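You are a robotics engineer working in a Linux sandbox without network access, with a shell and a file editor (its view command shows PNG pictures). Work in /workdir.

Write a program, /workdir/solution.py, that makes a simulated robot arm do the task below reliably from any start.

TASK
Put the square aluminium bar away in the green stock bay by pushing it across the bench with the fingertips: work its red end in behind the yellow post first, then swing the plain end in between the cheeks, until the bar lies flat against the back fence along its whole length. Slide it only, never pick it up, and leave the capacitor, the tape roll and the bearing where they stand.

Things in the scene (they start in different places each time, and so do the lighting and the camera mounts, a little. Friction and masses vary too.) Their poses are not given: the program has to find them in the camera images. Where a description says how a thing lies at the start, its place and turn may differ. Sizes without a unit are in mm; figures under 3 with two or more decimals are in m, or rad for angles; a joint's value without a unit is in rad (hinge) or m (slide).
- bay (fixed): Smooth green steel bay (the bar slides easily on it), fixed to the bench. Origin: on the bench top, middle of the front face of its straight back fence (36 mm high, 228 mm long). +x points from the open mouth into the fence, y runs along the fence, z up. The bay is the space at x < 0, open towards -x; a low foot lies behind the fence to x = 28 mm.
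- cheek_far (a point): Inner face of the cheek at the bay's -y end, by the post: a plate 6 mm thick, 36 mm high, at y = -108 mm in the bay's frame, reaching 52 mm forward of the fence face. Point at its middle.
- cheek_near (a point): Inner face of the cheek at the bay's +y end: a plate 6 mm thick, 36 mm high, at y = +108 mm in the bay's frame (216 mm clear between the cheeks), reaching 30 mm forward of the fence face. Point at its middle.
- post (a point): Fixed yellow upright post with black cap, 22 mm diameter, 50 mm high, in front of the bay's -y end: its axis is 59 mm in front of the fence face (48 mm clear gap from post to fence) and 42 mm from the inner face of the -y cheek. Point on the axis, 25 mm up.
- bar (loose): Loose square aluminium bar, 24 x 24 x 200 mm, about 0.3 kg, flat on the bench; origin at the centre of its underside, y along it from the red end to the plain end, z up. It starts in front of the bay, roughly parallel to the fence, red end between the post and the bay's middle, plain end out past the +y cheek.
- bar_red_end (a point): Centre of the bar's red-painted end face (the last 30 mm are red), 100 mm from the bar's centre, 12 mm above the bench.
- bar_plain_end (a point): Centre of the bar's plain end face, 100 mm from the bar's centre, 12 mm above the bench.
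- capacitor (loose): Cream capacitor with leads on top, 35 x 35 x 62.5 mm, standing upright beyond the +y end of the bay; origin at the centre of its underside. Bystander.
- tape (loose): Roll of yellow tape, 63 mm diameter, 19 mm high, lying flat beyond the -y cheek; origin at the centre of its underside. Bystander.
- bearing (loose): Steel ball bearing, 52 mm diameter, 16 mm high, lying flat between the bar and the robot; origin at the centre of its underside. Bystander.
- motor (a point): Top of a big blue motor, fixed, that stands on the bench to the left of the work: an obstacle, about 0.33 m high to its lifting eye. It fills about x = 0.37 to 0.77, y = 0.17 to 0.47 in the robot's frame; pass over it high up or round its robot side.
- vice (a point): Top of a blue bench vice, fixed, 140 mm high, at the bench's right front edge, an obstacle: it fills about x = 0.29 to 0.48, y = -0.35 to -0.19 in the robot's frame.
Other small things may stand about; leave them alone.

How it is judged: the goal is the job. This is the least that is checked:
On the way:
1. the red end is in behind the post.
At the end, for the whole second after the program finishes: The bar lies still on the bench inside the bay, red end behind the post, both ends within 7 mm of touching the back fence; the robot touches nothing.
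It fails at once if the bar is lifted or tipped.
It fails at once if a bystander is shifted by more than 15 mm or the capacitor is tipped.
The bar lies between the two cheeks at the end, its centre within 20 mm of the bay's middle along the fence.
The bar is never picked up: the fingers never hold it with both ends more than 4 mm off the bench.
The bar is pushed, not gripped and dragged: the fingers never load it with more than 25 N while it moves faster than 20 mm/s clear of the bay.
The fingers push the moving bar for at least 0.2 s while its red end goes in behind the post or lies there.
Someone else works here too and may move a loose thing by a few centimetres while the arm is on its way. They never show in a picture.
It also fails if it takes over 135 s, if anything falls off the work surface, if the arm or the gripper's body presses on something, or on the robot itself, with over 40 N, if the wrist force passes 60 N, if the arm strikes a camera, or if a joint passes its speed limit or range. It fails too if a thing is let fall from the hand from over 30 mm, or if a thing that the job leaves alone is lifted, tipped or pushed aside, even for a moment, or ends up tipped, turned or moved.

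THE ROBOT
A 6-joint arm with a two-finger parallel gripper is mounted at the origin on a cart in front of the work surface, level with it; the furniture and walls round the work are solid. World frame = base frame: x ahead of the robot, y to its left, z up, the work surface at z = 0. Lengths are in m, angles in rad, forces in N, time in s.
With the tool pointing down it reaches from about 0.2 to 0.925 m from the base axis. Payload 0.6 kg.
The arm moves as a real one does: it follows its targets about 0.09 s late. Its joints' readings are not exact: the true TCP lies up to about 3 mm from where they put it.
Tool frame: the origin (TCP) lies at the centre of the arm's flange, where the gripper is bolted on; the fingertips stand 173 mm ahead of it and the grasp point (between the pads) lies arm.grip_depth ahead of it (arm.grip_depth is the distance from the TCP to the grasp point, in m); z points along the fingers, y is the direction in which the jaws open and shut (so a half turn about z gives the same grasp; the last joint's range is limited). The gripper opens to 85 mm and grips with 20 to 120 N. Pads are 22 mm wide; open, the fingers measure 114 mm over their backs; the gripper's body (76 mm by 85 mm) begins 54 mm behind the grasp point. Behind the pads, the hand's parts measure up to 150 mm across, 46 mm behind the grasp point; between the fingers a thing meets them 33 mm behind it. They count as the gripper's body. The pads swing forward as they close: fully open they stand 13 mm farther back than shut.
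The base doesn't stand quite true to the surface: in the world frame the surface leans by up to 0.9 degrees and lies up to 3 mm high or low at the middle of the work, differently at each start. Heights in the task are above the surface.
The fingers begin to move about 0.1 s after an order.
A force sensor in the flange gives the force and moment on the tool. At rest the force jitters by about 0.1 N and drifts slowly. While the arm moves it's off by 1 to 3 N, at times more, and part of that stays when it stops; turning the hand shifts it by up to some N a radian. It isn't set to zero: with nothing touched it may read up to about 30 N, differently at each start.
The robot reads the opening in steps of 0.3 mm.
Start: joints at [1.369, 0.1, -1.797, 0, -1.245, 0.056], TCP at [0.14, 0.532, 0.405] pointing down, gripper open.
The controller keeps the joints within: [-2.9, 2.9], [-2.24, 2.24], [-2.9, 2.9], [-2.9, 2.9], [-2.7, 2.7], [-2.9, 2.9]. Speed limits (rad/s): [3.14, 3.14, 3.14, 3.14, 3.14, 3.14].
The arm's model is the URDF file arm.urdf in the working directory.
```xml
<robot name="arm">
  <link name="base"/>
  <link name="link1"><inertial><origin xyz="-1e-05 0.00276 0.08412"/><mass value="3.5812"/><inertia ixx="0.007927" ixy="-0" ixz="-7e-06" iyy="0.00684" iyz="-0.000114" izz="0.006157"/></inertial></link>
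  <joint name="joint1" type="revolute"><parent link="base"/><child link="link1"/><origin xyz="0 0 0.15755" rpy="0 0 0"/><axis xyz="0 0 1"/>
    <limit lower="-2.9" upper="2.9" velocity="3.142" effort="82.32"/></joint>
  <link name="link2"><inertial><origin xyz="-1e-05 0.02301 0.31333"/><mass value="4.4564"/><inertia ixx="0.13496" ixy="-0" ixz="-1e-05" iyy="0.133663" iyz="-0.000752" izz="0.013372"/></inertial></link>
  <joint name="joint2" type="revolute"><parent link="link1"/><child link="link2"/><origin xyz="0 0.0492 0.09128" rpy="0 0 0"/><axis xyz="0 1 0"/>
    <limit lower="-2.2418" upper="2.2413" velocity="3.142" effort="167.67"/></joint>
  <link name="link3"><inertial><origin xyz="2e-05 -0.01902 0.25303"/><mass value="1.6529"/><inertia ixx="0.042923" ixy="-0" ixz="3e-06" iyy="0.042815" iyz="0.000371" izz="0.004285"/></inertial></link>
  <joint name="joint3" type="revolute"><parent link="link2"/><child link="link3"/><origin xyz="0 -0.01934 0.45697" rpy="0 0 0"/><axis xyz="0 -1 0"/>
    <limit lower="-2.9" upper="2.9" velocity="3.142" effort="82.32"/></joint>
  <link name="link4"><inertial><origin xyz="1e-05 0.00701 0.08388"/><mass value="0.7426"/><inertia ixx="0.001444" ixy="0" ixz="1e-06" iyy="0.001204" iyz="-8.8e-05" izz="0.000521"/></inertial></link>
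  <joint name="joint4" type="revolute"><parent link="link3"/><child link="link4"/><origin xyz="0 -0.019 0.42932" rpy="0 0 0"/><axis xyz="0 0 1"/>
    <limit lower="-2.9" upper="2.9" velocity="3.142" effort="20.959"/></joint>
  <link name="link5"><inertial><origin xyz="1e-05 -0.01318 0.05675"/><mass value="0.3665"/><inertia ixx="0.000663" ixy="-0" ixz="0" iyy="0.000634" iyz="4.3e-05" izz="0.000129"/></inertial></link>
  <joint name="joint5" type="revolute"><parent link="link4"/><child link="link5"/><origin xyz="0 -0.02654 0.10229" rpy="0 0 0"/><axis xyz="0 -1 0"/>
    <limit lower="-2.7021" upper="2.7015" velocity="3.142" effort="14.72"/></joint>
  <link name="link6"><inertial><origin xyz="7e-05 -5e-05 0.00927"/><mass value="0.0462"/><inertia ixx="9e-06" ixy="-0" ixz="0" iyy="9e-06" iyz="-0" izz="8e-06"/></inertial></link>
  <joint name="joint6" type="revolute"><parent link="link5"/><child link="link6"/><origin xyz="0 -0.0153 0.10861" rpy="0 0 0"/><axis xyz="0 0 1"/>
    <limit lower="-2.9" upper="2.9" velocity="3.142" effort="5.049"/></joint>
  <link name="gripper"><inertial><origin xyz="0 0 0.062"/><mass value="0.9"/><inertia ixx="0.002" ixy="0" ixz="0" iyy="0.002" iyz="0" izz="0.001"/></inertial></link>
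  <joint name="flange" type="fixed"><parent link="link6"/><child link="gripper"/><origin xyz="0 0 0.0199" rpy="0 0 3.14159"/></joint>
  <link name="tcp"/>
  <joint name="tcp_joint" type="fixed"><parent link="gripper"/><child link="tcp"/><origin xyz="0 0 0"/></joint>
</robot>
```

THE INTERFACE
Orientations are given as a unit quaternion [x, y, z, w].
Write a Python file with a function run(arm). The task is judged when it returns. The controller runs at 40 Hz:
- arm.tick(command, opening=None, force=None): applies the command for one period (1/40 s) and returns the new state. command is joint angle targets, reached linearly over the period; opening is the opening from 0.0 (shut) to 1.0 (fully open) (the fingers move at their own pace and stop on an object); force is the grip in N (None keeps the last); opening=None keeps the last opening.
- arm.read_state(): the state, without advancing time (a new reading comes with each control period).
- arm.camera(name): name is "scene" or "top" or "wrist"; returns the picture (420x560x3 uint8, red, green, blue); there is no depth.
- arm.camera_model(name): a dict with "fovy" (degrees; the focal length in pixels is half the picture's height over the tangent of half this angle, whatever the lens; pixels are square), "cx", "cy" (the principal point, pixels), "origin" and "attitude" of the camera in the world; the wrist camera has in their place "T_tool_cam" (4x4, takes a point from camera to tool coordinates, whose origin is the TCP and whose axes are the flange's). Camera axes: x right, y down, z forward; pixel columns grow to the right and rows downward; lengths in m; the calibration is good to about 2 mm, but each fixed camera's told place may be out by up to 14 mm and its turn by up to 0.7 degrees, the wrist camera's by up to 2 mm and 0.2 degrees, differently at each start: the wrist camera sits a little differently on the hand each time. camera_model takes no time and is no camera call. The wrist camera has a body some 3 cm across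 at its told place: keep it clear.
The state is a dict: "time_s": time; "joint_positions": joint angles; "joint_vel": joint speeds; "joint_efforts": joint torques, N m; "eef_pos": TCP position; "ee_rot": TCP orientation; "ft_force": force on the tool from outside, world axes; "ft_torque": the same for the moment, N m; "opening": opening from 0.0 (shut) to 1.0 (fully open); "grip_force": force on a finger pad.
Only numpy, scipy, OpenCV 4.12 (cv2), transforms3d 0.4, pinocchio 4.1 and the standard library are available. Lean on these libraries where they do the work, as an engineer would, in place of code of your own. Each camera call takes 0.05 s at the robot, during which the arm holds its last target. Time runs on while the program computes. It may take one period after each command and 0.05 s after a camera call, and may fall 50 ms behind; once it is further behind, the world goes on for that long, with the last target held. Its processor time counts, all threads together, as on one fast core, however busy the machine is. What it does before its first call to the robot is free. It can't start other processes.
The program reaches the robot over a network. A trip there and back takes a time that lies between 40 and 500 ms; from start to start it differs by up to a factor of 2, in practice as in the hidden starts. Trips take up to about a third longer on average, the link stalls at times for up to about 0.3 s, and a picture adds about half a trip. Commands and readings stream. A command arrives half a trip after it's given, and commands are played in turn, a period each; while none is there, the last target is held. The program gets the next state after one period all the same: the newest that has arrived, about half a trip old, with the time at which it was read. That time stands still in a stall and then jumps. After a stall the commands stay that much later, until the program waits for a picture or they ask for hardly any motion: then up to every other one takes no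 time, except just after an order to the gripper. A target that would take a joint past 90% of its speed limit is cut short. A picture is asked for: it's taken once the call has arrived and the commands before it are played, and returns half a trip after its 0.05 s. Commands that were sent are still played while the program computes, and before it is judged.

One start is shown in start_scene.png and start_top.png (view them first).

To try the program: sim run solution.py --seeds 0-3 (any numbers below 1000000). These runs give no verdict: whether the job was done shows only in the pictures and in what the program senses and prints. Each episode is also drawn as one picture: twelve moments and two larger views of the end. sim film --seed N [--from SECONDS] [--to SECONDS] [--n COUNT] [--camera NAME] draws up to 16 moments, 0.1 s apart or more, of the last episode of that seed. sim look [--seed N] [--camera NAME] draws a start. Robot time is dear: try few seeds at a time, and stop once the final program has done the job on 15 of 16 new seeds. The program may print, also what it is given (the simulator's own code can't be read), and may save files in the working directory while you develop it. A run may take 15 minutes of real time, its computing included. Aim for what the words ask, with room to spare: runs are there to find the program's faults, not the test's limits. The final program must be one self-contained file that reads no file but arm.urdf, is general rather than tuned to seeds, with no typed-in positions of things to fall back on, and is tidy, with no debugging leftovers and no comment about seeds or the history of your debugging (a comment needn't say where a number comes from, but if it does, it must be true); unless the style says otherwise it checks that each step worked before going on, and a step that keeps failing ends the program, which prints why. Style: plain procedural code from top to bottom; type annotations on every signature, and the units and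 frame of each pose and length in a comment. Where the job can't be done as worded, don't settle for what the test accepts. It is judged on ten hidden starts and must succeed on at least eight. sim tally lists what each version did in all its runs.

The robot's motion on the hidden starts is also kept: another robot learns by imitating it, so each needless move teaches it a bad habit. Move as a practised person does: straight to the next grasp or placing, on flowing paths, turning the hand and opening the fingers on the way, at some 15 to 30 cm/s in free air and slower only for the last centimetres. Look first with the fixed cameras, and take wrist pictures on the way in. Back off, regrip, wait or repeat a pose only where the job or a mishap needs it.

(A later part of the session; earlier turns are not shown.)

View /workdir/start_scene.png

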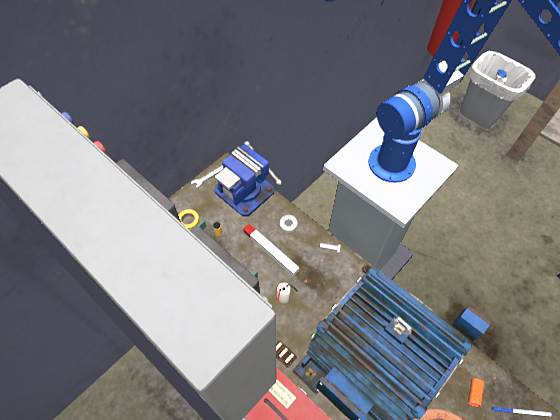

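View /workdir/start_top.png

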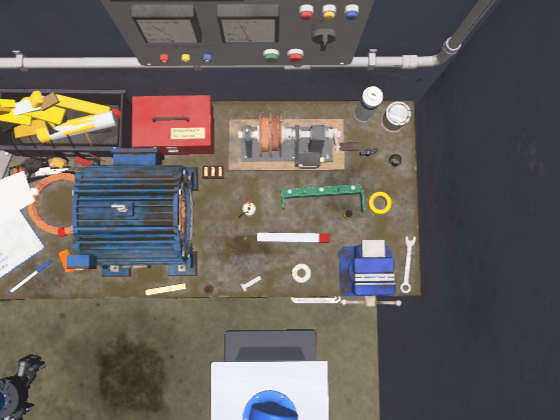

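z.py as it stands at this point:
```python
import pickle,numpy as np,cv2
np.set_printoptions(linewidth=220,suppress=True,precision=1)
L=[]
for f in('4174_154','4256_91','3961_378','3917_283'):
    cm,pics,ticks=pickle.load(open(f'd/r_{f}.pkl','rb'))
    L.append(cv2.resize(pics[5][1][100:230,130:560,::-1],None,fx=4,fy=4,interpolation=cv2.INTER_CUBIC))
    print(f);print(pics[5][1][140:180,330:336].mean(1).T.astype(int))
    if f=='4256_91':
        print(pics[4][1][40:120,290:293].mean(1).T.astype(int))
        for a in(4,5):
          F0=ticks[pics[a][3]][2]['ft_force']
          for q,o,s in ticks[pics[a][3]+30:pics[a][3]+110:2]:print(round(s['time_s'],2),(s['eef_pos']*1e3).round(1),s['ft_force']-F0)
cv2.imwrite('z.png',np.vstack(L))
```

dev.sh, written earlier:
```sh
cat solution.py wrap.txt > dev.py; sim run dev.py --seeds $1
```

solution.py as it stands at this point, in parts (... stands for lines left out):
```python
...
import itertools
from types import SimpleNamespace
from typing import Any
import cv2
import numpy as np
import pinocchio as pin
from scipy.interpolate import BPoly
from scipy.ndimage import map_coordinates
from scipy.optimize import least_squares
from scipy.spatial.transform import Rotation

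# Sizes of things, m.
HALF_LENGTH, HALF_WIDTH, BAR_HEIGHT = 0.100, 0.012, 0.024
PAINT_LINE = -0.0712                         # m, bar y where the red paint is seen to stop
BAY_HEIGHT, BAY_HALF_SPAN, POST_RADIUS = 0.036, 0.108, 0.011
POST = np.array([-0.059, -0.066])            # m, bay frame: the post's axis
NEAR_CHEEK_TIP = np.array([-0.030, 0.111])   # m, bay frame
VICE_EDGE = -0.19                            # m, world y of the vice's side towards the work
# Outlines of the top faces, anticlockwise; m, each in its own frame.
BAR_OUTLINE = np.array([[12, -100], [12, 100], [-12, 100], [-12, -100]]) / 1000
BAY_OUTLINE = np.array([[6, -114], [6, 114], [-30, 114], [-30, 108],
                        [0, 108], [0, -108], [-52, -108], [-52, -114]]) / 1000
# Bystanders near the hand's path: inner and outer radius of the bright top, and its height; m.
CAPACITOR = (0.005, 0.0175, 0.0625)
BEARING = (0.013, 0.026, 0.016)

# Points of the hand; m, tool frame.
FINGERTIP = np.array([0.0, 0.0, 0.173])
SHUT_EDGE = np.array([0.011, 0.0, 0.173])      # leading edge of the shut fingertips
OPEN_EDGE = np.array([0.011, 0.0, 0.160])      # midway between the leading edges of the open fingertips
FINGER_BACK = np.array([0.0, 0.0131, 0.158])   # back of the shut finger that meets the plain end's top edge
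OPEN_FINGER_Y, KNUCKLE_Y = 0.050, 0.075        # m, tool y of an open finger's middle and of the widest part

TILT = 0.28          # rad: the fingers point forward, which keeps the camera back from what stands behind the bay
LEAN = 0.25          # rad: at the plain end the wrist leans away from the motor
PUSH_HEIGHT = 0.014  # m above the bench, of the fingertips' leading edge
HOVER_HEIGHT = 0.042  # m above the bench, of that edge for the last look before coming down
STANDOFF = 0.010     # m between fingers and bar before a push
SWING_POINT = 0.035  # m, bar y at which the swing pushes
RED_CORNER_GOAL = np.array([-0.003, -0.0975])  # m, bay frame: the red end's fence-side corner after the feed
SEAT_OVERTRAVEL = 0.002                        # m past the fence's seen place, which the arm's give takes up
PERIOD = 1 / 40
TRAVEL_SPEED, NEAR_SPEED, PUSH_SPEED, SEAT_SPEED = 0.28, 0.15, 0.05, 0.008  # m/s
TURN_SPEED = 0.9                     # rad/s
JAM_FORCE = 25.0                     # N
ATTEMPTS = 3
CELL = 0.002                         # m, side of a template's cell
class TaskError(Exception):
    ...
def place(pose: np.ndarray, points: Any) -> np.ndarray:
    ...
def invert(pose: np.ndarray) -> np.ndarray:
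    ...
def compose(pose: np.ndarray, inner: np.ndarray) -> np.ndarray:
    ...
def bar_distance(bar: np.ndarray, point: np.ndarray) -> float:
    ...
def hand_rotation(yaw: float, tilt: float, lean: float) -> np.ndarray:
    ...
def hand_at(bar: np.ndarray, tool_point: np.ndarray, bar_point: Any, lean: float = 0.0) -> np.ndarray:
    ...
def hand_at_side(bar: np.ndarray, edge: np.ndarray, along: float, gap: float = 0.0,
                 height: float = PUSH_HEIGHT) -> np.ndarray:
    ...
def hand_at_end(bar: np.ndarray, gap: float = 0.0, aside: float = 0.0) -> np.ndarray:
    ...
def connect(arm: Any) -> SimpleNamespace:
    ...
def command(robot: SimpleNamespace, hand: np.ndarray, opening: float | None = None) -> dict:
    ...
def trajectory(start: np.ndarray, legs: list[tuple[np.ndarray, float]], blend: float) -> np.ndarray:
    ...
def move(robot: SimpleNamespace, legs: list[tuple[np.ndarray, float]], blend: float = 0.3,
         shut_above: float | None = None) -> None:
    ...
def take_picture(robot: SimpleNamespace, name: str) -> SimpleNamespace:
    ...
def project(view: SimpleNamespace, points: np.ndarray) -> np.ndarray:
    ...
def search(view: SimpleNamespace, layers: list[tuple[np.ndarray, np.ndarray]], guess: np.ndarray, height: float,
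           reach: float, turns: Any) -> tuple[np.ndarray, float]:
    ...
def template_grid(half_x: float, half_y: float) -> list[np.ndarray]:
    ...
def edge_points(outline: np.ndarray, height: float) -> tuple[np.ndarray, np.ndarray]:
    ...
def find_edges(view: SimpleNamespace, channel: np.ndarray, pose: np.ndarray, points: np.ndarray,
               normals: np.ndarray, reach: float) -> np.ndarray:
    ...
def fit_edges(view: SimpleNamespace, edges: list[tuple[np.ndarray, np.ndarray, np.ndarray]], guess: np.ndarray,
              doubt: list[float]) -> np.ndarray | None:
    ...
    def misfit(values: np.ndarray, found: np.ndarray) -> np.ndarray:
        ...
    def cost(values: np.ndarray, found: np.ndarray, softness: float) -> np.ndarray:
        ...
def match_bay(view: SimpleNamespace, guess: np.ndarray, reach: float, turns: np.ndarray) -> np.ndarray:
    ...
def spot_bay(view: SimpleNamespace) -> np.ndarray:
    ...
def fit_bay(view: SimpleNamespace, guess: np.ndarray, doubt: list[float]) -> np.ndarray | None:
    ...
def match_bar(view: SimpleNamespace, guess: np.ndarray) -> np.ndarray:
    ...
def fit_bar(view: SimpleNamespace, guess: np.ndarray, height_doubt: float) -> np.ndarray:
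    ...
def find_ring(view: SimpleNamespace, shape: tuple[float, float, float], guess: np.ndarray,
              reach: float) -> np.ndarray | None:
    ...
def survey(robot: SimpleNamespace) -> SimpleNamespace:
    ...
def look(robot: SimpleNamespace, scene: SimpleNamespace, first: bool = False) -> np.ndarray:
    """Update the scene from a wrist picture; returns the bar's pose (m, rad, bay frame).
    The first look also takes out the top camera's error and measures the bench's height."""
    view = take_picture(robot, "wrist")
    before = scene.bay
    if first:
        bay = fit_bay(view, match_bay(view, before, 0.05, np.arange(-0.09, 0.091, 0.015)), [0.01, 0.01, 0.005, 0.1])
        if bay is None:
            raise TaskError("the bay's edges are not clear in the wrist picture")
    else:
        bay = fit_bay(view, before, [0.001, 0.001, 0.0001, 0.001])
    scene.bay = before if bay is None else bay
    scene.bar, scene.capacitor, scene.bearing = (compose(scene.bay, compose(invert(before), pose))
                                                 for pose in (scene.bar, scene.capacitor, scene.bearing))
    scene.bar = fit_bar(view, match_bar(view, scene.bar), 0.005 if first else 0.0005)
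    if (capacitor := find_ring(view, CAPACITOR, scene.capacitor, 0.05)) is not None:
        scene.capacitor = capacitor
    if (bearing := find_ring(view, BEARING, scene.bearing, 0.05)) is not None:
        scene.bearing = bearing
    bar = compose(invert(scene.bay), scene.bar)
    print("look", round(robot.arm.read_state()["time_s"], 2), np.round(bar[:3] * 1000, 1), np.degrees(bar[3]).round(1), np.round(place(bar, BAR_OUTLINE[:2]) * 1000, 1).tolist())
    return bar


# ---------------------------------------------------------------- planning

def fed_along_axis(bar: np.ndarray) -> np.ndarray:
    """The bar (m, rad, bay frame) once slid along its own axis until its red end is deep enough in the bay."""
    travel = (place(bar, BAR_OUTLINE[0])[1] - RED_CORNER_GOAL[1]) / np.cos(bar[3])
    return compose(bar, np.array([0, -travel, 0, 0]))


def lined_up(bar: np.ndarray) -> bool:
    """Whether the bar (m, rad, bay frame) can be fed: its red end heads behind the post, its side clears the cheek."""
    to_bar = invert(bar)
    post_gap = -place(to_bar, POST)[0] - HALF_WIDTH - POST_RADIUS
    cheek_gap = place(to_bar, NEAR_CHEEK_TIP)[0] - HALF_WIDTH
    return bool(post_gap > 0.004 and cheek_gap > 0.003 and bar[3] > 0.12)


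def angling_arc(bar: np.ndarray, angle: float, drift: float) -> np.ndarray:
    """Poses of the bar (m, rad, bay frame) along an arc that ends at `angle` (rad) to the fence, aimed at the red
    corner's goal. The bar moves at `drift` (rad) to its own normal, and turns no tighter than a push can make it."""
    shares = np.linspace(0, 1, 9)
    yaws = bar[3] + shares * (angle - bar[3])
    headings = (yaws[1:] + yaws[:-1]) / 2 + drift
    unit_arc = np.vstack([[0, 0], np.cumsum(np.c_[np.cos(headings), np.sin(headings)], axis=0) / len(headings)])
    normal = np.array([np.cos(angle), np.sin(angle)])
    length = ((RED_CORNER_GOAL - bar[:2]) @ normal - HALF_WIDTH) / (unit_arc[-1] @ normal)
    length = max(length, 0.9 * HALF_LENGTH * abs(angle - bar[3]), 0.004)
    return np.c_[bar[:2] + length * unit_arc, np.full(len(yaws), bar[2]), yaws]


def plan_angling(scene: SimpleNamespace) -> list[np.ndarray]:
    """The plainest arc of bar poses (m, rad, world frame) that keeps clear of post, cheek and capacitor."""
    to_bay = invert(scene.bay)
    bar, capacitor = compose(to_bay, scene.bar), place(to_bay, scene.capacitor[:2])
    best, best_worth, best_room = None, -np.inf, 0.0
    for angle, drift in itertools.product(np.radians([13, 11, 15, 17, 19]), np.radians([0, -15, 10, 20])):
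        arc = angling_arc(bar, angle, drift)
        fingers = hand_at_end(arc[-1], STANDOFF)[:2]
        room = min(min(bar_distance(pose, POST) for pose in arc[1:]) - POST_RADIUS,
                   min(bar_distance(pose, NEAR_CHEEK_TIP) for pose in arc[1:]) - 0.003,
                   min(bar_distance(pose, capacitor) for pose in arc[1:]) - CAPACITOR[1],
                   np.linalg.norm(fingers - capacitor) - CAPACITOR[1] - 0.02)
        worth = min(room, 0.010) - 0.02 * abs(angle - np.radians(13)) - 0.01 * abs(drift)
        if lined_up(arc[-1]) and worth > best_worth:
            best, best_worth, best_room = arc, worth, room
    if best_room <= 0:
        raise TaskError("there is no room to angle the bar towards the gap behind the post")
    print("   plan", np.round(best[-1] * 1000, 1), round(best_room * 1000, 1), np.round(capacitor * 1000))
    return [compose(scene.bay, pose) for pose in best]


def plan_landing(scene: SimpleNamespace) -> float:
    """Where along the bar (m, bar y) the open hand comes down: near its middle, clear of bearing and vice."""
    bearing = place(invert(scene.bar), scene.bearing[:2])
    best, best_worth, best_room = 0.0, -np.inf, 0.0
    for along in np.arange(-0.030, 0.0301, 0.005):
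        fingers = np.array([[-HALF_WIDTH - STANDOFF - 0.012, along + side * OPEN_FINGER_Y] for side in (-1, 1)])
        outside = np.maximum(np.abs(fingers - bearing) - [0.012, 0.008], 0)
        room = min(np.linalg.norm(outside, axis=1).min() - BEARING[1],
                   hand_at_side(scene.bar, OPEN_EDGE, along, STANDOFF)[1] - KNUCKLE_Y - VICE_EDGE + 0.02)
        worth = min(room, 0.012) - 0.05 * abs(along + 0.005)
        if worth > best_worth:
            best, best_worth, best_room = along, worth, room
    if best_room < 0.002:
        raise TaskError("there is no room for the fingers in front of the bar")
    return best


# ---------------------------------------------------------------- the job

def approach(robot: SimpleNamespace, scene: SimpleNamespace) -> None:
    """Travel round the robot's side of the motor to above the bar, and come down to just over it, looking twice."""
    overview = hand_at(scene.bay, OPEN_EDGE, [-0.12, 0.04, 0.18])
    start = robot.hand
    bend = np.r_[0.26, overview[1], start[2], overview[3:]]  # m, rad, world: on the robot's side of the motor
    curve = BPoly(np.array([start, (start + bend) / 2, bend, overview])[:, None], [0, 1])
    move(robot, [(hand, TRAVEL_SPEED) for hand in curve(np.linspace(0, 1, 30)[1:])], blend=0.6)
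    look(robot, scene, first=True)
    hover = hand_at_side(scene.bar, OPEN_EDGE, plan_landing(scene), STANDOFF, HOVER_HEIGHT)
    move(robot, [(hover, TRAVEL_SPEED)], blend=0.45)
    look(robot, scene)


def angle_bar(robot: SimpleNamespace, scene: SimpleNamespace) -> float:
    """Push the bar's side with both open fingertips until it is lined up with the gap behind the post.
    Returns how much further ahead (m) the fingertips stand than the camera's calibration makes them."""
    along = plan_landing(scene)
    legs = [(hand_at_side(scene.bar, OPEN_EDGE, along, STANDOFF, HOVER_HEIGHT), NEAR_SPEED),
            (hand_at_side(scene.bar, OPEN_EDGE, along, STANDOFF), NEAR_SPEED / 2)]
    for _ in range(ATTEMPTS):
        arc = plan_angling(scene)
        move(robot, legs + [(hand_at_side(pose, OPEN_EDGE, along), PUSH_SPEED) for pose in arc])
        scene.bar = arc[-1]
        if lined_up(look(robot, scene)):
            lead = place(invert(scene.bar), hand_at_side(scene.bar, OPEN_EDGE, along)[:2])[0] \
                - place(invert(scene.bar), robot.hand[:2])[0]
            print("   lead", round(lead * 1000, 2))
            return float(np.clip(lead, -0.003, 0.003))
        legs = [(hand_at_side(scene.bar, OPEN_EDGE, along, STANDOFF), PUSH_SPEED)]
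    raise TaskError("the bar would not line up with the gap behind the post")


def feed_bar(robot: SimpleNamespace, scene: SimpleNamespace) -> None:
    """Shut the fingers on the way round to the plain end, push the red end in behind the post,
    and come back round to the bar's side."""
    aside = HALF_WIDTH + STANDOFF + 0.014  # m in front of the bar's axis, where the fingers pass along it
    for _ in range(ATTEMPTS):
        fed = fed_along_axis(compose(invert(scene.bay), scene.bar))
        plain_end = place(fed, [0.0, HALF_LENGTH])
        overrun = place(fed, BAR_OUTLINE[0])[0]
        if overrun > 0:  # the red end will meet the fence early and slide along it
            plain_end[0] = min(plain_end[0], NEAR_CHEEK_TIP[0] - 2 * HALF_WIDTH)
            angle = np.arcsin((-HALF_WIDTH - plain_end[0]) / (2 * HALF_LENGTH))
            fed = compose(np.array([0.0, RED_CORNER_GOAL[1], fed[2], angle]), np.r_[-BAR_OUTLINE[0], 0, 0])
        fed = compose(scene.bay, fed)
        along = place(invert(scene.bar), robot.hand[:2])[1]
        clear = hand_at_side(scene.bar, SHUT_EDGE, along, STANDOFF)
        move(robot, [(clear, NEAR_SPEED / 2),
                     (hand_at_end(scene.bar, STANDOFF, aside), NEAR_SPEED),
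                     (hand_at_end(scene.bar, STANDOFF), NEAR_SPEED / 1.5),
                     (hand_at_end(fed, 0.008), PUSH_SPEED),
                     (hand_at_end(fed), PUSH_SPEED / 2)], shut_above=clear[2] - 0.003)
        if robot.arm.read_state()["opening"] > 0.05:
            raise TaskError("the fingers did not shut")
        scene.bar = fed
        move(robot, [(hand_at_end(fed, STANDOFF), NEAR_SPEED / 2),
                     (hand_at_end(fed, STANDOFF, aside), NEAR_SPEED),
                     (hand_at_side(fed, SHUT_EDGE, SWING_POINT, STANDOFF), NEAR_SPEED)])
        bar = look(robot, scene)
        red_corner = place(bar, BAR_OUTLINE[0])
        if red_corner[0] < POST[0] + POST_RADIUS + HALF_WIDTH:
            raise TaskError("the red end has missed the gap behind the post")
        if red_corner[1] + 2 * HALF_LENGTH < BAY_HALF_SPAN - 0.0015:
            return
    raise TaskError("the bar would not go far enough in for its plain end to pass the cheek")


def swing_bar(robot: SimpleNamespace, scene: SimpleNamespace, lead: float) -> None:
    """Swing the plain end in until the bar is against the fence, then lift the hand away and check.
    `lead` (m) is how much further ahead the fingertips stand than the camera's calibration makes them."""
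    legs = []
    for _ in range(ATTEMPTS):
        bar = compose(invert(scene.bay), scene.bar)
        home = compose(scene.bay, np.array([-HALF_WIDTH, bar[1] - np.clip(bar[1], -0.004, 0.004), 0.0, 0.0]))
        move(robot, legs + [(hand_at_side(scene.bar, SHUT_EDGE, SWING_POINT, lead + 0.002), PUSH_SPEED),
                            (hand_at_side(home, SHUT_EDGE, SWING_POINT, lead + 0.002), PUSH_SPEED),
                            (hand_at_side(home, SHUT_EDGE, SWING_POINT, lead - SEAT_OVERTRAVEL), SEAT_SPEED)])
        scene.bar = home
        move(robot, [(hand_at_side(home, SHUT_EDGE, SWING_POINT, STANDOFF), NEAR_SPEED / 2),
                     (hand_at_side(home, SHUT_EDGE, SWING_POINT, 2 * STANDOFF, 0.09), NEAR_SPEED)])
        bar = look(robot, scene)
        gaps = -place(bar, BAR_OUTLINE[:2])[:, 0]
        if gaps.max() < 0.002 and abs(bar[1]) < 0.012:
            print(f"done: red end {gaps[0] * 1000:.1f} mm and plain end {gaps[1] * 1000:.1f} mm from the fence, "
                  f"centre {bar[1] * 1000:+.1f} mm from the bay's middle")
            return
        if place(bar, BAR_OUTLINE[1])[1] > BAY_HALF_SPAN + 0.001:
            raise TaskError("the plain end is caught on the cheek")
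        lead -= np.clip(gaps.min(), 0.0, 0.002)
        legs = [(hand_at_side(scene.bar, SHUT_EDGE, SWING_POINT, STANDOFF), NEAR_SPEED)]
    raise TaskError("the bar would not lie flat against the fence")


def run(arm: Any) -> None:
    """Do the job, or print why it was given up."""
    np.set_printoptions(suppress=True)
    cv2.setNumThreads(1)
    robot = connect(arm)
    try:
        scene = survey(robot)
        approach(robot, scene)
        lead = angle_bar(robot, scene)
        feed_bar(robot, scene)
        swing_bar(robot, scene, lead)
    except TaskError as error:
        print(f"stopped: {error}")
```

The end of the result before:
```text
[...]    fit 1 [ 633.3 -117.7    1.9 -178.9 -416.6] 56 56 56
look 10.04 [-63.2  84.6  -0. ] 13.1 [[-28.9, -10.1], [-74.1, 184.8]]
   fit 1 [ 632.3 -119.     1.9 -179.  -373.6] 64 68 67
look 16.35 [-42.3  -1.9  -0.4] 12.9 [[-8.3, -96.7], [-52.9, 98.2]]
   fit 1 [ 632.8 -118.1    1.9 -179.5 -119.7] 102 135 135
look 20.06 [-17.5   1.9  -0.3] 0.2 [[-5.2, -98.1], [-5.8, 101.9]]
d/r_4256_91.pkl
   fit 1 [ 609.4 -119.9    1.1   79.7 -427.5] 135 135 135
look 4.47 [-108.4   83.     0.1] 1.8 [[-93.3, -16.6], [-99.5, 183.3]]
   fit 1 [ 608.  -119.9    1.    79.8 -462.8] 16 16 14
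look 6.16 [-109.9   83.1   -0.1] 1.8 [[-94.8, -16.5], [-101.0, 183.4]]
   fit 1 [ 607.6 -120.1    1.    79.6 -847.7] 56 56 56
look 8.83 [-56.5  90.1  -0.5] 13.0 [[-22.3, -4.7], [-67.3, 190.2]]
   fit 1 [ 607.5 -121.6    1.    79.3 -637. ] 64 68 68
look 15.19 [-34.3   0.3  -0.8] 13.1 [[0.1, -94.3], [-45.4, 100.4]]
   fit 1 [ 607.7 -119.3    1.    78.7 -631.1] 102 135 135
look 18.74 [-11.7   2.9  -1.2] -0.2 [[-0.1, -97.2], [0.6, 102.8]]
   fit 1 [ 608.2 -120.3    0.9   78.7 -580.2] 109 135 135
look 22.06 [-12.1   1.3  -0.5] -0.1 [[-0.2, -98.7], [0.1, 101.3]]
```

```bash
cd /workdir; python - <<'E'
import re
s=open('/workdir/solution.py').read()
def rep(a,b):
    global s
    assert a in s,a
    s=s.replace(a,b)
s=re.sub(r'(?m)^ *(if score > .5: )?print\("(   |look).*\n','',s)
rep("    np.set_printoptions(suppress=True)\n","")
rep("VICE_EDGE = -0.19                            # m, world y of the vice's side towards the work",
    "VICE_CORNER = np.array([0.48, -0.21])        # m, world frame: the fixed vice above its low base, towards the work")
rep('''        room = min(np.linalg.norm(outside, axis=1).min() - BEARING[1],
                   hand_at_side(scene.bar, OPEN_EDGE, along, STANDOFF)[1] - KNUCKLE_Y - VICE_EDGE + 0.02)
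''','''        knuckle = place(scene.bar, [-0.07, along - KNUCKLE_Y])  # m, world frame: the hand's corner nearest the vice
        room = min(np.linalg.norm(outside, axis=1).min() - BEARING[1], np.max(knuckle - VICE_CORNER))  # m
''')
rep('''        fingers = np.array([[-HALF_WIDTH - STANDOFF - 0.012, along + side * OPEN_FINGER_Y] for side in (-1, 1)])
        outside = np.maximum(np.abs(fingers - bearing) - [0.012, 0.008], 0)
''','''        fingers = np.array([[-HALF_WIDTH - STANDOFF - FINGER_HALF_SIZE[0], along + side * OPEN_FINGER_Y]
                            for side in (-1, 1)])  # m, bar frame
        outside = np.maximum(np.abs(fingers - bearing) - FINGER_HALF_SIZE, 0)
''')
rep("OPEN_FINGER_Y, KNUCKLE_Y","FINGER_HALF_SIZE = np.array([0.012, 0.008])    # half extents of a finger along tool x and y\nOPEN_FINGER_Y, KNUCKLE_Y")
rep("    bearing = place(invert(scene.bar), scene.bearing[:2])\n","    bearing = place(invert(scene.bar), scene.bearing[:2])  # m, bar frame\n")
rep("place(to_bay, scene.capacitor[:2])\n","place(to_bay, scene.capacitor[:2])  # m, rad, bay frame\n")
rep("STANDOFF)[:2]\n","STANDOFF)[:2]  # m, bay frame: where the feed will start\n")
rep("CAPACITOR[1] - 0.02)\n","CAPACITOR[1] - 0.02)  # m\n")
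rep("- HALF_WIDTH - POST_RADIUS\n","- HALF_WIDTH - POST_RADIUS  # m\n")
rep("NEAR_CHEEK_TIP)[0] - HALF_WIDTH\n","NEAR_CHEEK_TIP)[0] - HALF_WIDTH      # m\n")
rep("/ np.cos(bar[3])\n","/ np.cos(bar[3])  # m\n")
rep("(unit_arc[-1] @ normal)\n","(unit_arc[-1] @ normal)  # m\n")
rep("[-0.12, 0.04, 0.18])\n","[-0.12, 0.04, 0.18])  # m, rad, world frame: sees bay and bar whole\n")
rep("STANDOFF, HOVER_HEIGHT)\n    move","STANDOFF, HOVER_HEIGHT)  # m, rad, world frame\n    move")
rep("    along = plan_landing(scene)\n","    along = plan_landing(scene)  # m, bar y\n")
rep('''        if lined_up(look(robot, scene)):
            lead = place(invert(scene.bar), hand_at_side(scene.bar, OPEN_EDGE, along)[:2])[0] \\
                - place(invert(scene.bar), robot.hand[:2])[0]
            return float(np.clip(lead, -0.003, 0.003))
''','''        bar = look(robot, scene)  # m, rad, bay frame
        if lined_up(bar):
            print(f"angled: {np.degrees(bar[3]):.1f} degrees to the fence")
            touching = hand_at_side(scene.bar, OPEN_EDGE, along)  # m, rad, world frame
            return float(np.clip(place(invert(robot.hand[:4]), touching[:2])[0], -0.003, 0.003))
''')
rep('''        fed = fed_along_axis(compose(invert(scene.bay), scene.bar))
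        plain_end = place(fed, [0.0, HALF_LENGTH])
        overrun = place(fed, BAR_OUTLINE[0])[0]
        if overrun > 0:  # the red end will meet the fence early and slide along it
            plain_end[0] = min(plain_end[0], NEAR_CHEEK_TIP[0] - 2 * HALF_WIDTH)
            angle = np.arcsin((-HALF_WIDTH - plain_end[0]) / (2 * HALF_LENGTH))
            fed = compose(np.array([0.0, RED_CORNER_GOAL[1], fed[2], angle]), np.r_[-BAR_OUTLINE[0], 0, 0])
        fed = compose(scene.bay, fed)
        along = place(invert(scene.bar), robot.hand[:2])[1]
        clear = hand_at_side(scene.bar, SHUT_EDGE, along, STANDOFF)
''','''        fed = compose(scene.bay, plan_feed(compose(invert(scene.bay), scene.bar)))  # m, rad, world frame
        along = place(invert(scene.bar), robot.hand[:2])[1]  # m, bar y
        clear = hand_at_side(scene.bar, SHUT_EDGE, along, STANDOFF)  # m, rad, world frame: high enough to shut
''')
a=s.index("def fed_along_axis");b=s.index("def lined_up");s=s[:a]+s[b:]
rep('''# ---------------------------------------------------------------- the job''','''def plan_feed(bar: np.ndarray) -> np.ndarray:
    """The bar (m, rad, bay frame) once slid along its own axis until its red end is deep enough in the bay.
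    A red end that meets the fence early slides along it, while the plain end is kept off the cheek."""
    travel = (place(bar, BAR_OUTLINE[0])[1] - RED_CORNER_GOAL[1]) / np.cos(bar[3])  # m
    fed = compose(bar, np.array([0, -travel, 0, 0]))
    red_x, plain_x = place(fed, BAR_OUTLINE[:2])[:, 0]  # m, bay x of the two corners on the fence's side
    if red_x <= 0:
        return fed
    angle = np.arcsin(-min(plain_x, NEAR_CHEEK_TIP[0] - HALF_WIDTH) / (2 * HALF_LENGTH))
    return compose(np.array([0.0, RED_CORNER_GOAL[1], bar[2], angle]), np.r_[-BAR_OUTLINE[0], 0, 0])


# ---------------------------------------------------------------- the job''')
rep('''        bar = look(robot, scene)
        red_corner = place(bar, BAR_OUTLINE[0])
''','''        red_corner = place(look(robot, scene), BAR_OUTLINE[0])  # m, bay frame
''')
rep('''BAY_HALF_SPAN - 0.0015:
''','''BAY_HALF_SPAN - 0.0015:
            print(f"fed: red end behind the post, {(red_corner[1] + BAY_HALF_SPAN) * 1000:.1f} mm from the far cheek")
''')
rep('''        bar = compose(invert(scene.bay), scene.bar)
        home = compose(scene.bay, np.array([-HALF_WIDTH, bar[1] - np.clip(bar[1], -0.004, 0.004), 0.0, 0.0]))
''','''        offset = place(invert(scene.bay), scene.bar[:2])[1]  # m, bay y; the swing can take a little of it out
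        offset -= np.clip(offset, -0.004, 0.004)
        home = compose(scene.bay, np.array([-HALF_WIDTH, offset, 0.0, 0.0]))  # m, rad, world frame
''')
rep('''        bar = look(robot, scene)
        gaps = -place(bar, BAR_OUTLINE[:2])[:, 0]
''','''        bar = look(robot, scene)  # m, rad, bay frame
        gaps = -place(bar, BAR_OUTLINE[:2])[:, 0]  # m from the fence, of the red and the plain end
''')
rep("    before = scene.bay\n","    before = scene.bay  # m, rad, world frame\n")
rep('''    scene.bar = fit_bar(view, match_bar(view, scene.bar), 0.005 if first else 0.0005)
''','''    expected = scene.bar  # m, rad, world frame
    scene.bar = fit_bar(view, match_bar(view, expected), 0.005 if first else 0.0005)
    if (shift := np.linalg.norm(scene.bar[:2] - expected[:2])) > 0.01:
        print(f"the bar is {shift * 1000:.0f} mm from where it was expected")
''')
rep('''    bar = compose(invert(scene.bay), scene.bar)
    return bar
''','''    return compose(invert(scene.bay), scene.bar)
''')
open('/workdir/solution.py','w').write(s)
E
cat >> wrap.txt <<'E'
_look=look
def look(robot,scene,first=False):
    old=[place(invert(scene.bay),p[:2]) for p in(scene.bar,scene.capacitor,scene.bearing)]
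    b=_look(robot,scene,first)
    d=[round(float(np.linalg.norm(place(invert(scene.bay),p[:2])-o))*1e3,1) for p,o in zip((scene.bar,scene.capacitor,scene.bearing),old)]
    print('  t',round(robot.arm.read_state()['time_s'],1),'bar',(b[:3]*1e3).round(1).tolist(),np.degrees(b[3]).round(1),'red',(place(b,BAR_OUTLINE[0])*1e3).round(1).tolist(),'shifts',d,(scene.bay*1e3).round().tolist() if first else '')
    return b
E
sh dev.sh 10-15 | grep -v drawn
```

```text
seed 10: ran (20.97 s, 0.21 s of it while the program computed)
  peaks (forces smoothed over 0.04 s; joint_speed as a share of its limit): {'wrist_N': 5.16, 'joint_speed': 0.39}
  printed:
    d/r_4166_318.pkl
      t 5.3 bar [-103.2, 78.3, 0.9] 12.2 red [-70.2, -16.9] shifts [0.9, 5.7, 2.0] [620.0, -223.0, -1.0, -161.0]
      t 7.1 bar [-104.0, 78.4, 1.9] 12.2 red [-71.1, -16.7] shifts [0.9, 0.0, 0.0] 
      t 9.7 bar [-56.8, 88.9, 0.7] 13.1 red [-22.4, -5.7] shifts [1.6, 0.0, 0.0] 
    angled: 13.1 degrees to the fence
      t 15.9 bar [-34.3, -1.5, -0.6] 13.1 red [0.1, -96.2] shifts [1.7, 0.0, 0.0] 
    fed: red end behind the post, 11.8 mm from the far cheek
      t 19.4 bar [-11.2, 1.0, -0.5] -0.0 red [0.8, -99.0] shifts [1.3, 0.0, 0.0] 
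    done: red end -0.8 mm and plain end -0.9 mm from the fence, centre +1.0 mm from the bay's middle
seed 11: ran (22.55 s, 0.41 s of it while the program computed)
  peaks (forces smoothed over 0.04 s; joint_speed as a share of its limit): {'wrist_N': 5.75, 'joint_speed': 0.33}
  printed:
    d/r_3755_88.pkl
      t 5.3 bar [-112.6, 91.1, -2.4] -5.1 red [-109.5, -9.6] shifts [1.5, 0.0, 2.8] [611.0, -120.0, -1.0, -197.0]
      t 7.2 bar [-113.7, 92.4, -0.7] -5.0 red [-110.6, -8.3] shifts [1.7, 0.0, 0.0] 
      t 10.5 bar [-58.9, 94.0, -0.9] 12.8 red [-25.1, -0.9] shifts [2.4, 0.0, 0.0] 
    angled: 12.8 degrees to the fence
      t 17.0 bar [-35.9, -2.5, -1.2] 12.7 red [-2.1, -97.4] shifts [1.1, 0.0, 0.0] 
    fed: red end behind the post, 10.6 mm from the far cheek
      t 20.9 bar [-12.1, -0.7, 0.4] -0.1 red [-0.3, -100.7] shifts [0.7, 0.0, 0.0] 
    done: red end 0.3 mm and plain end -0.1 mm from the fence, centre -0.7 mm from the bay's middle
seed 12: ran (19.87 s, 0.29 s of it while the program computed)
  peaks (forces smoothed over 0.04 s; joint_speed as a share of its limit): {'wrist_N': 5.77, 'joint_speed': 0.31}
  printed:
    d/r_3735_108.pkl
      t 4.5 bar [-107.3, 79.8, -2.2] -5.3 red [-104.6, -20.9] shifts [2.0, 2.8, 2.0] [615.0, -90.0, 6.0, -153.0]
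      t 6.2 bar [-108.2, 80.0, -1.6] -5.3 red [-105.4, -20.7] shifts [0.9, 0.0, 0.0] 
      t 9.0 bar [-54.2, 82.6, -1.5] 12.8 red [-20.4, -12.3] shifts [3.0, 0.0, 0.0] 
    angled: 12.8 degrees to the fence
      t 15.0 bar [-35.6, -1.9, -1.3] 12.0 red [-3.2, -97.2] shifts [1.0, 0.0, 0.0] 
    fed: red end behind the post, 10.8 mm from the far cheek
      t 18.4 bar [-11.2, 1.4, -0.3] -0.1 red [0.7, -98.7] shifts [1.6, 0.0, 0.0] 
    done: red end -0.7 mm and plain end -1.0 mm from the fence, centre +1.4 mm from the bay's middle
seed 13: ran (20.32 s, 0.28 s of it while the program computed)
  peaks (forces smoothed over 0.04 s; joint_speed as a share of its limit): {'wrist_N': 7.04, 'joint_speed': 0.35}
  printed:
    d/r_4255_328.pkl
      t 4.6 bar [-114.9, 91.3, -0.2] -8.0 red [-116.9, -9.4] shifts [2.6, 4.0, 4.0] [601.0, -153.0, 2.0, -129.0]
      t 6.3 bar [-116.0, 92.1, 0.9] -8.0 red [-118.0, -8.6] shifts [1.4, 0.0, 0.0] 
      t 9.2 bar [-57.3, 93.6, -0.1] 12.9 red [-23.3, -1.2] shifts [2.5, 0.0, 0.0] 
    angled: 12.9 degrees to the fence
      t 15.3 bar [-33.8, -2.9, -0.5] 13.0 red [0.3, -97.6] shifts [1.5, 0.0, 0.0] 
    fed: red end behind the post, 10.4 mm from the far cheek
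      t 18.9 bar [-12.2, -0.3, -0.1] -0.0 red [-0.2, -100.3] shifts [0.3, 0.0, 0.0] 
    done: red end 0.2 mm and plain end 0.2 mm from the fence, centre -0.3 mm from the bay's middle
seed 14: ran (21.37 s, 0.1 s of it while the program computed)
  peaks (forces smoothed over 0.04 s; joint_speed as a share of its limit): {'wrist_N': 6.68, 'joint_speed': 0.38}
  printed:
    d/r_3758_33.pkl
      t 5.0 bar [-99.3, 84.8, -2.6] 9.1 red [-71.6, -12.0] shifts [1.3, 2.8, 2.8] [620.0, -155.0, 4.0, 52.0]
      t 6.9 bar [-99.9, 84.8, -1.9] 9.1 red [-72.2, -12.1] shifts [0.5, 0.0, 0.0] 
      t 9.6 bar [-57.8, 92.4, -1.9] 12.8 red [-23.9, -2.4] shifts [1.4, 0.0, 0.0] 
    angled: 12.8 degrees to the fence
      t 16.1 bar [-36.0, -2.9, -1.4] 12.6 red [-2.5, -97.9] shifts [0.3, 0.0, 0.0] 
    fed: red end behind the post, 10.1 mm from the far cheek
      t 19.8 bar [-11.8, 1.4, -0.4] -0.1 red [-0.0, -98.7] shifts [1.4, 0.0, 0.0] 
    done: red end 0.0 mm and plain end -0.4 mm from the fence, centre +1.4 mm from the bay's middle
seed 15: ran (21.4 s, 0.21 s of it while the program computed)
  peaks (forces smoothed over 0.04 s; joint_speed as a share of its limit): {'wrist_N': 4.65, 'joint_speed': 0.32}
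  printed:
    d/r_3918_494.pkl
      t 4.8 bar [-101.9, 78.1, 1.6] 0.5 red [-89.0, -21.8] shifts [2.3, 2.0, 0.0] [619.0, -117.0, -1.0, -197.0]
      t 7.0 bar [-102.7, 78.7, 1.6] 0.6 red [-89.7, -21.2] shifts [1.0, 0.0, 0.0] 
      t 10.0 bar [-54.5, 84.0, 1.2] 13.0 red [-20.4, -10.8] shifts [2.8, 0.0, 0.0] 
    angled: 13.0 degrees to the fence
      t 16.3 bar [-34.8, -0.2, -0.6] 12.7 red [-1.1, -95.2] shifts [2.5, 0.0, 0.0] 
    fed: red end behind the post, 12.8 mm from the far cheek
      t 19.8 bar [-11.3, 1.8, -0.3] 0.1 red [1.0, -98.2] shifts [1.9, 0.0, 0.0] 
    done: red end -1.0 mm and plain end -0.4 mm from the fence, centre +1.8 mm from the bay's middle
6 run
```

```bash
cd /workdir; sim film --seed 12 --from 9.5 --to 13 --n 6 --camera top; sim film --seed 10 --from 9 --to 18 --n 6 --camera scene;  sim film --seed 12 --from 9.6 --to 15 --n 16 --camera wrist
```

```text
picture: /workdir/pics/part_1_12.png
picture: /workdir/pics/part_2_10.png
picture: /workdir/pics/part_3_12.png
```

View /workdir/pics/part_1_12.png

View /workdir/pics/part_2_10.png

View /workdir/pics/part_3_12.png

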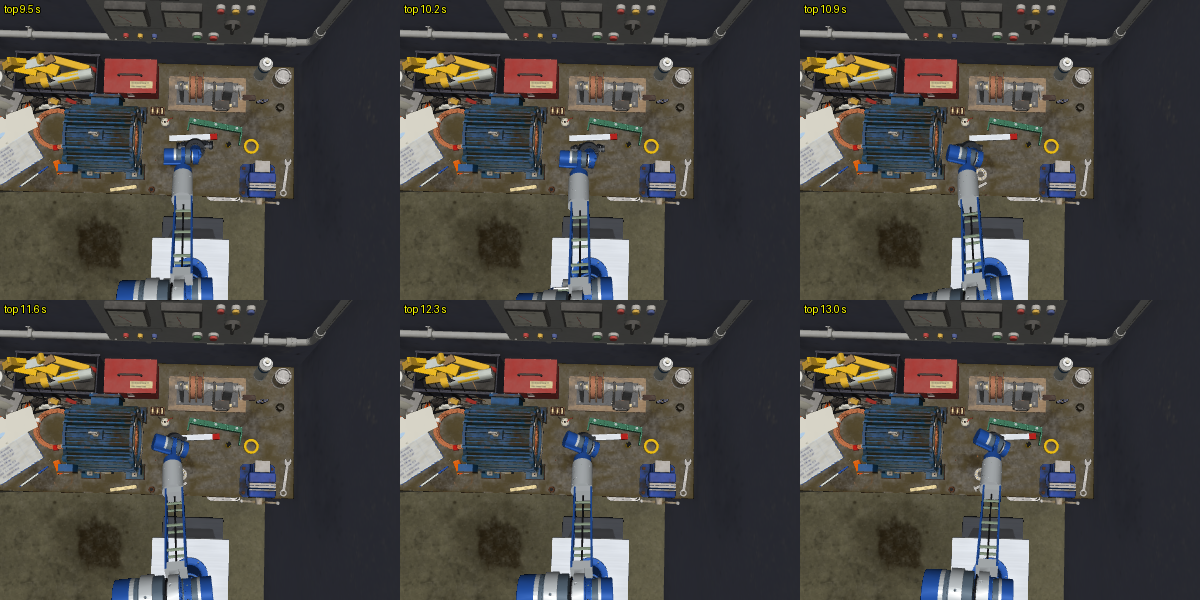

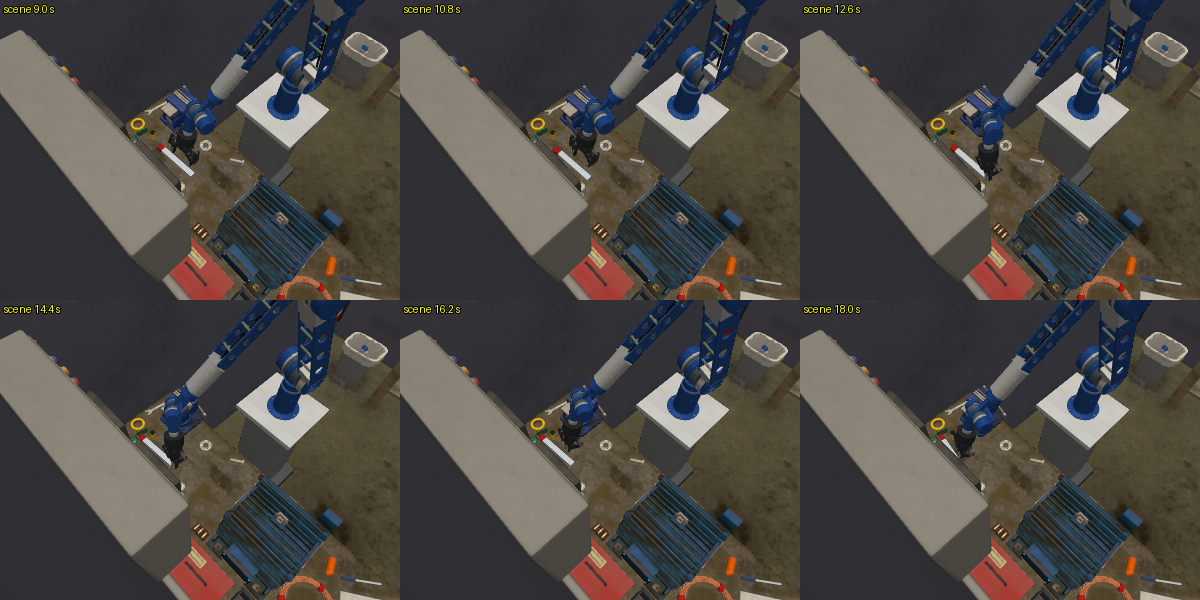

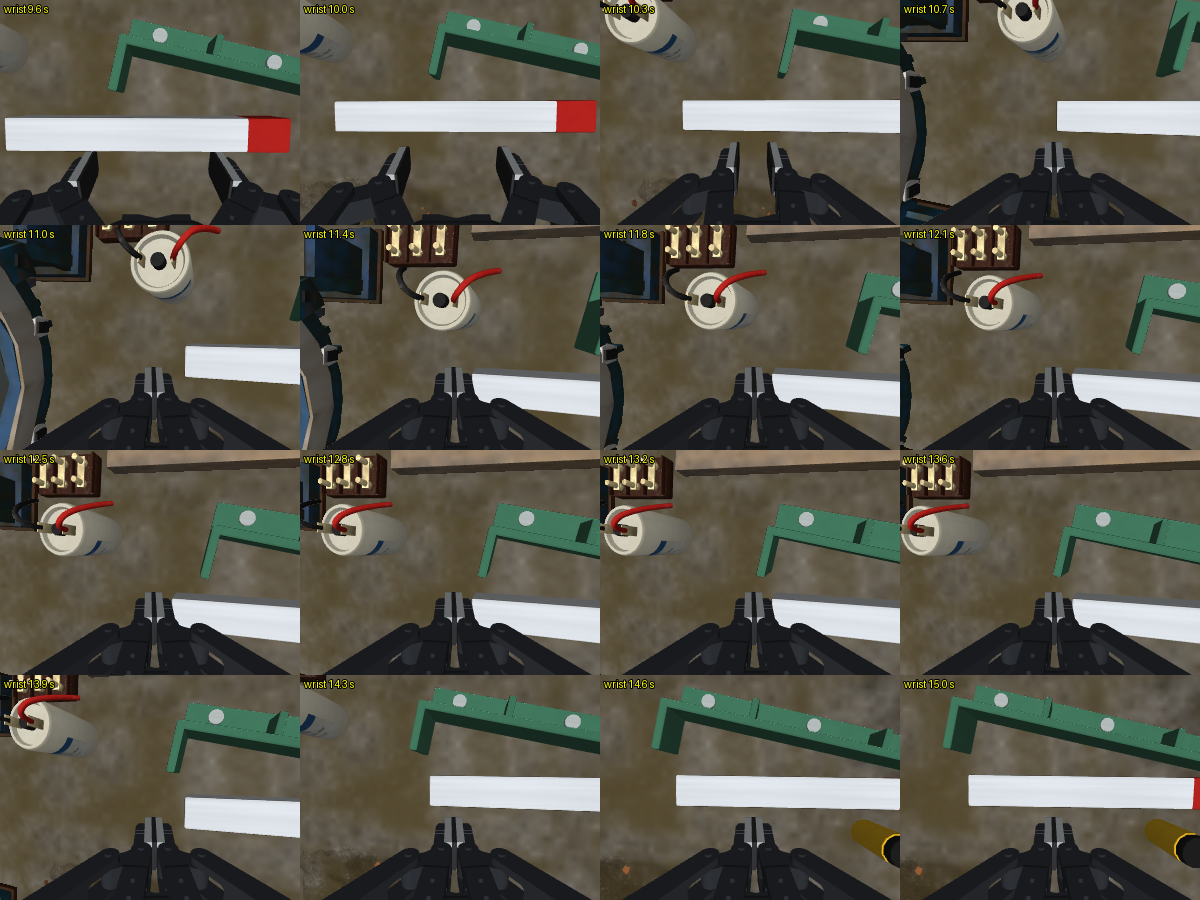

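```bash
cd /workdir; cat > z.py <<'E'
import pickle,numpy as np,solution as S,cv2
from types import SimpleNamespace as N
S.command=lambda *a:None;L=[]
for f in('3735_108','4166_318','3918_494'):
    cm,log,ticks=pickle.load(open(f'd/r_{f}.pkl','rb'))
    def rob(i): return N(hand=None,arm=N(camera_model=lambda n:cm[n],camera=lambda n:log[i][1],read_state=lambda:log[i][2]))
    sc=S.survey(rob(0));b=sc.bay.copy();S.look(rob(1),sc,True);off=b-sc.bay;v=S.take_picture(rob(0),'top')
    im=cv2.resize(log[0][1][:,:,::-1],None,fx=6,fy=6,interpolation=cv2.INTER_CUBIC)
    for y in(.17,.19,.21):
        u=S.project(v,np.array([[.35,y,.15],[.72,y,.15]])+[off[0],off[1],0])*6+2.5;cv2.polylines(im,[np.int32(u)],False,(0,255,255))
    L.append(im[140*6:290*6,150*6:240*6])
    tips=np.array([s['eef_pos']+S.Rotation.from_quat(s['ee_rot']).apply([0,0,.173]) for _,_,s in ticks]);print(tips[tips[:,2]<.05][:,1].max())
cv2.imwrite('z.png',np.hstack(L))
E
python z.py
```

View /workdir/z.png

```text
0.12681490739457651
-0.0003471470474293442
0.10300660034865775
```

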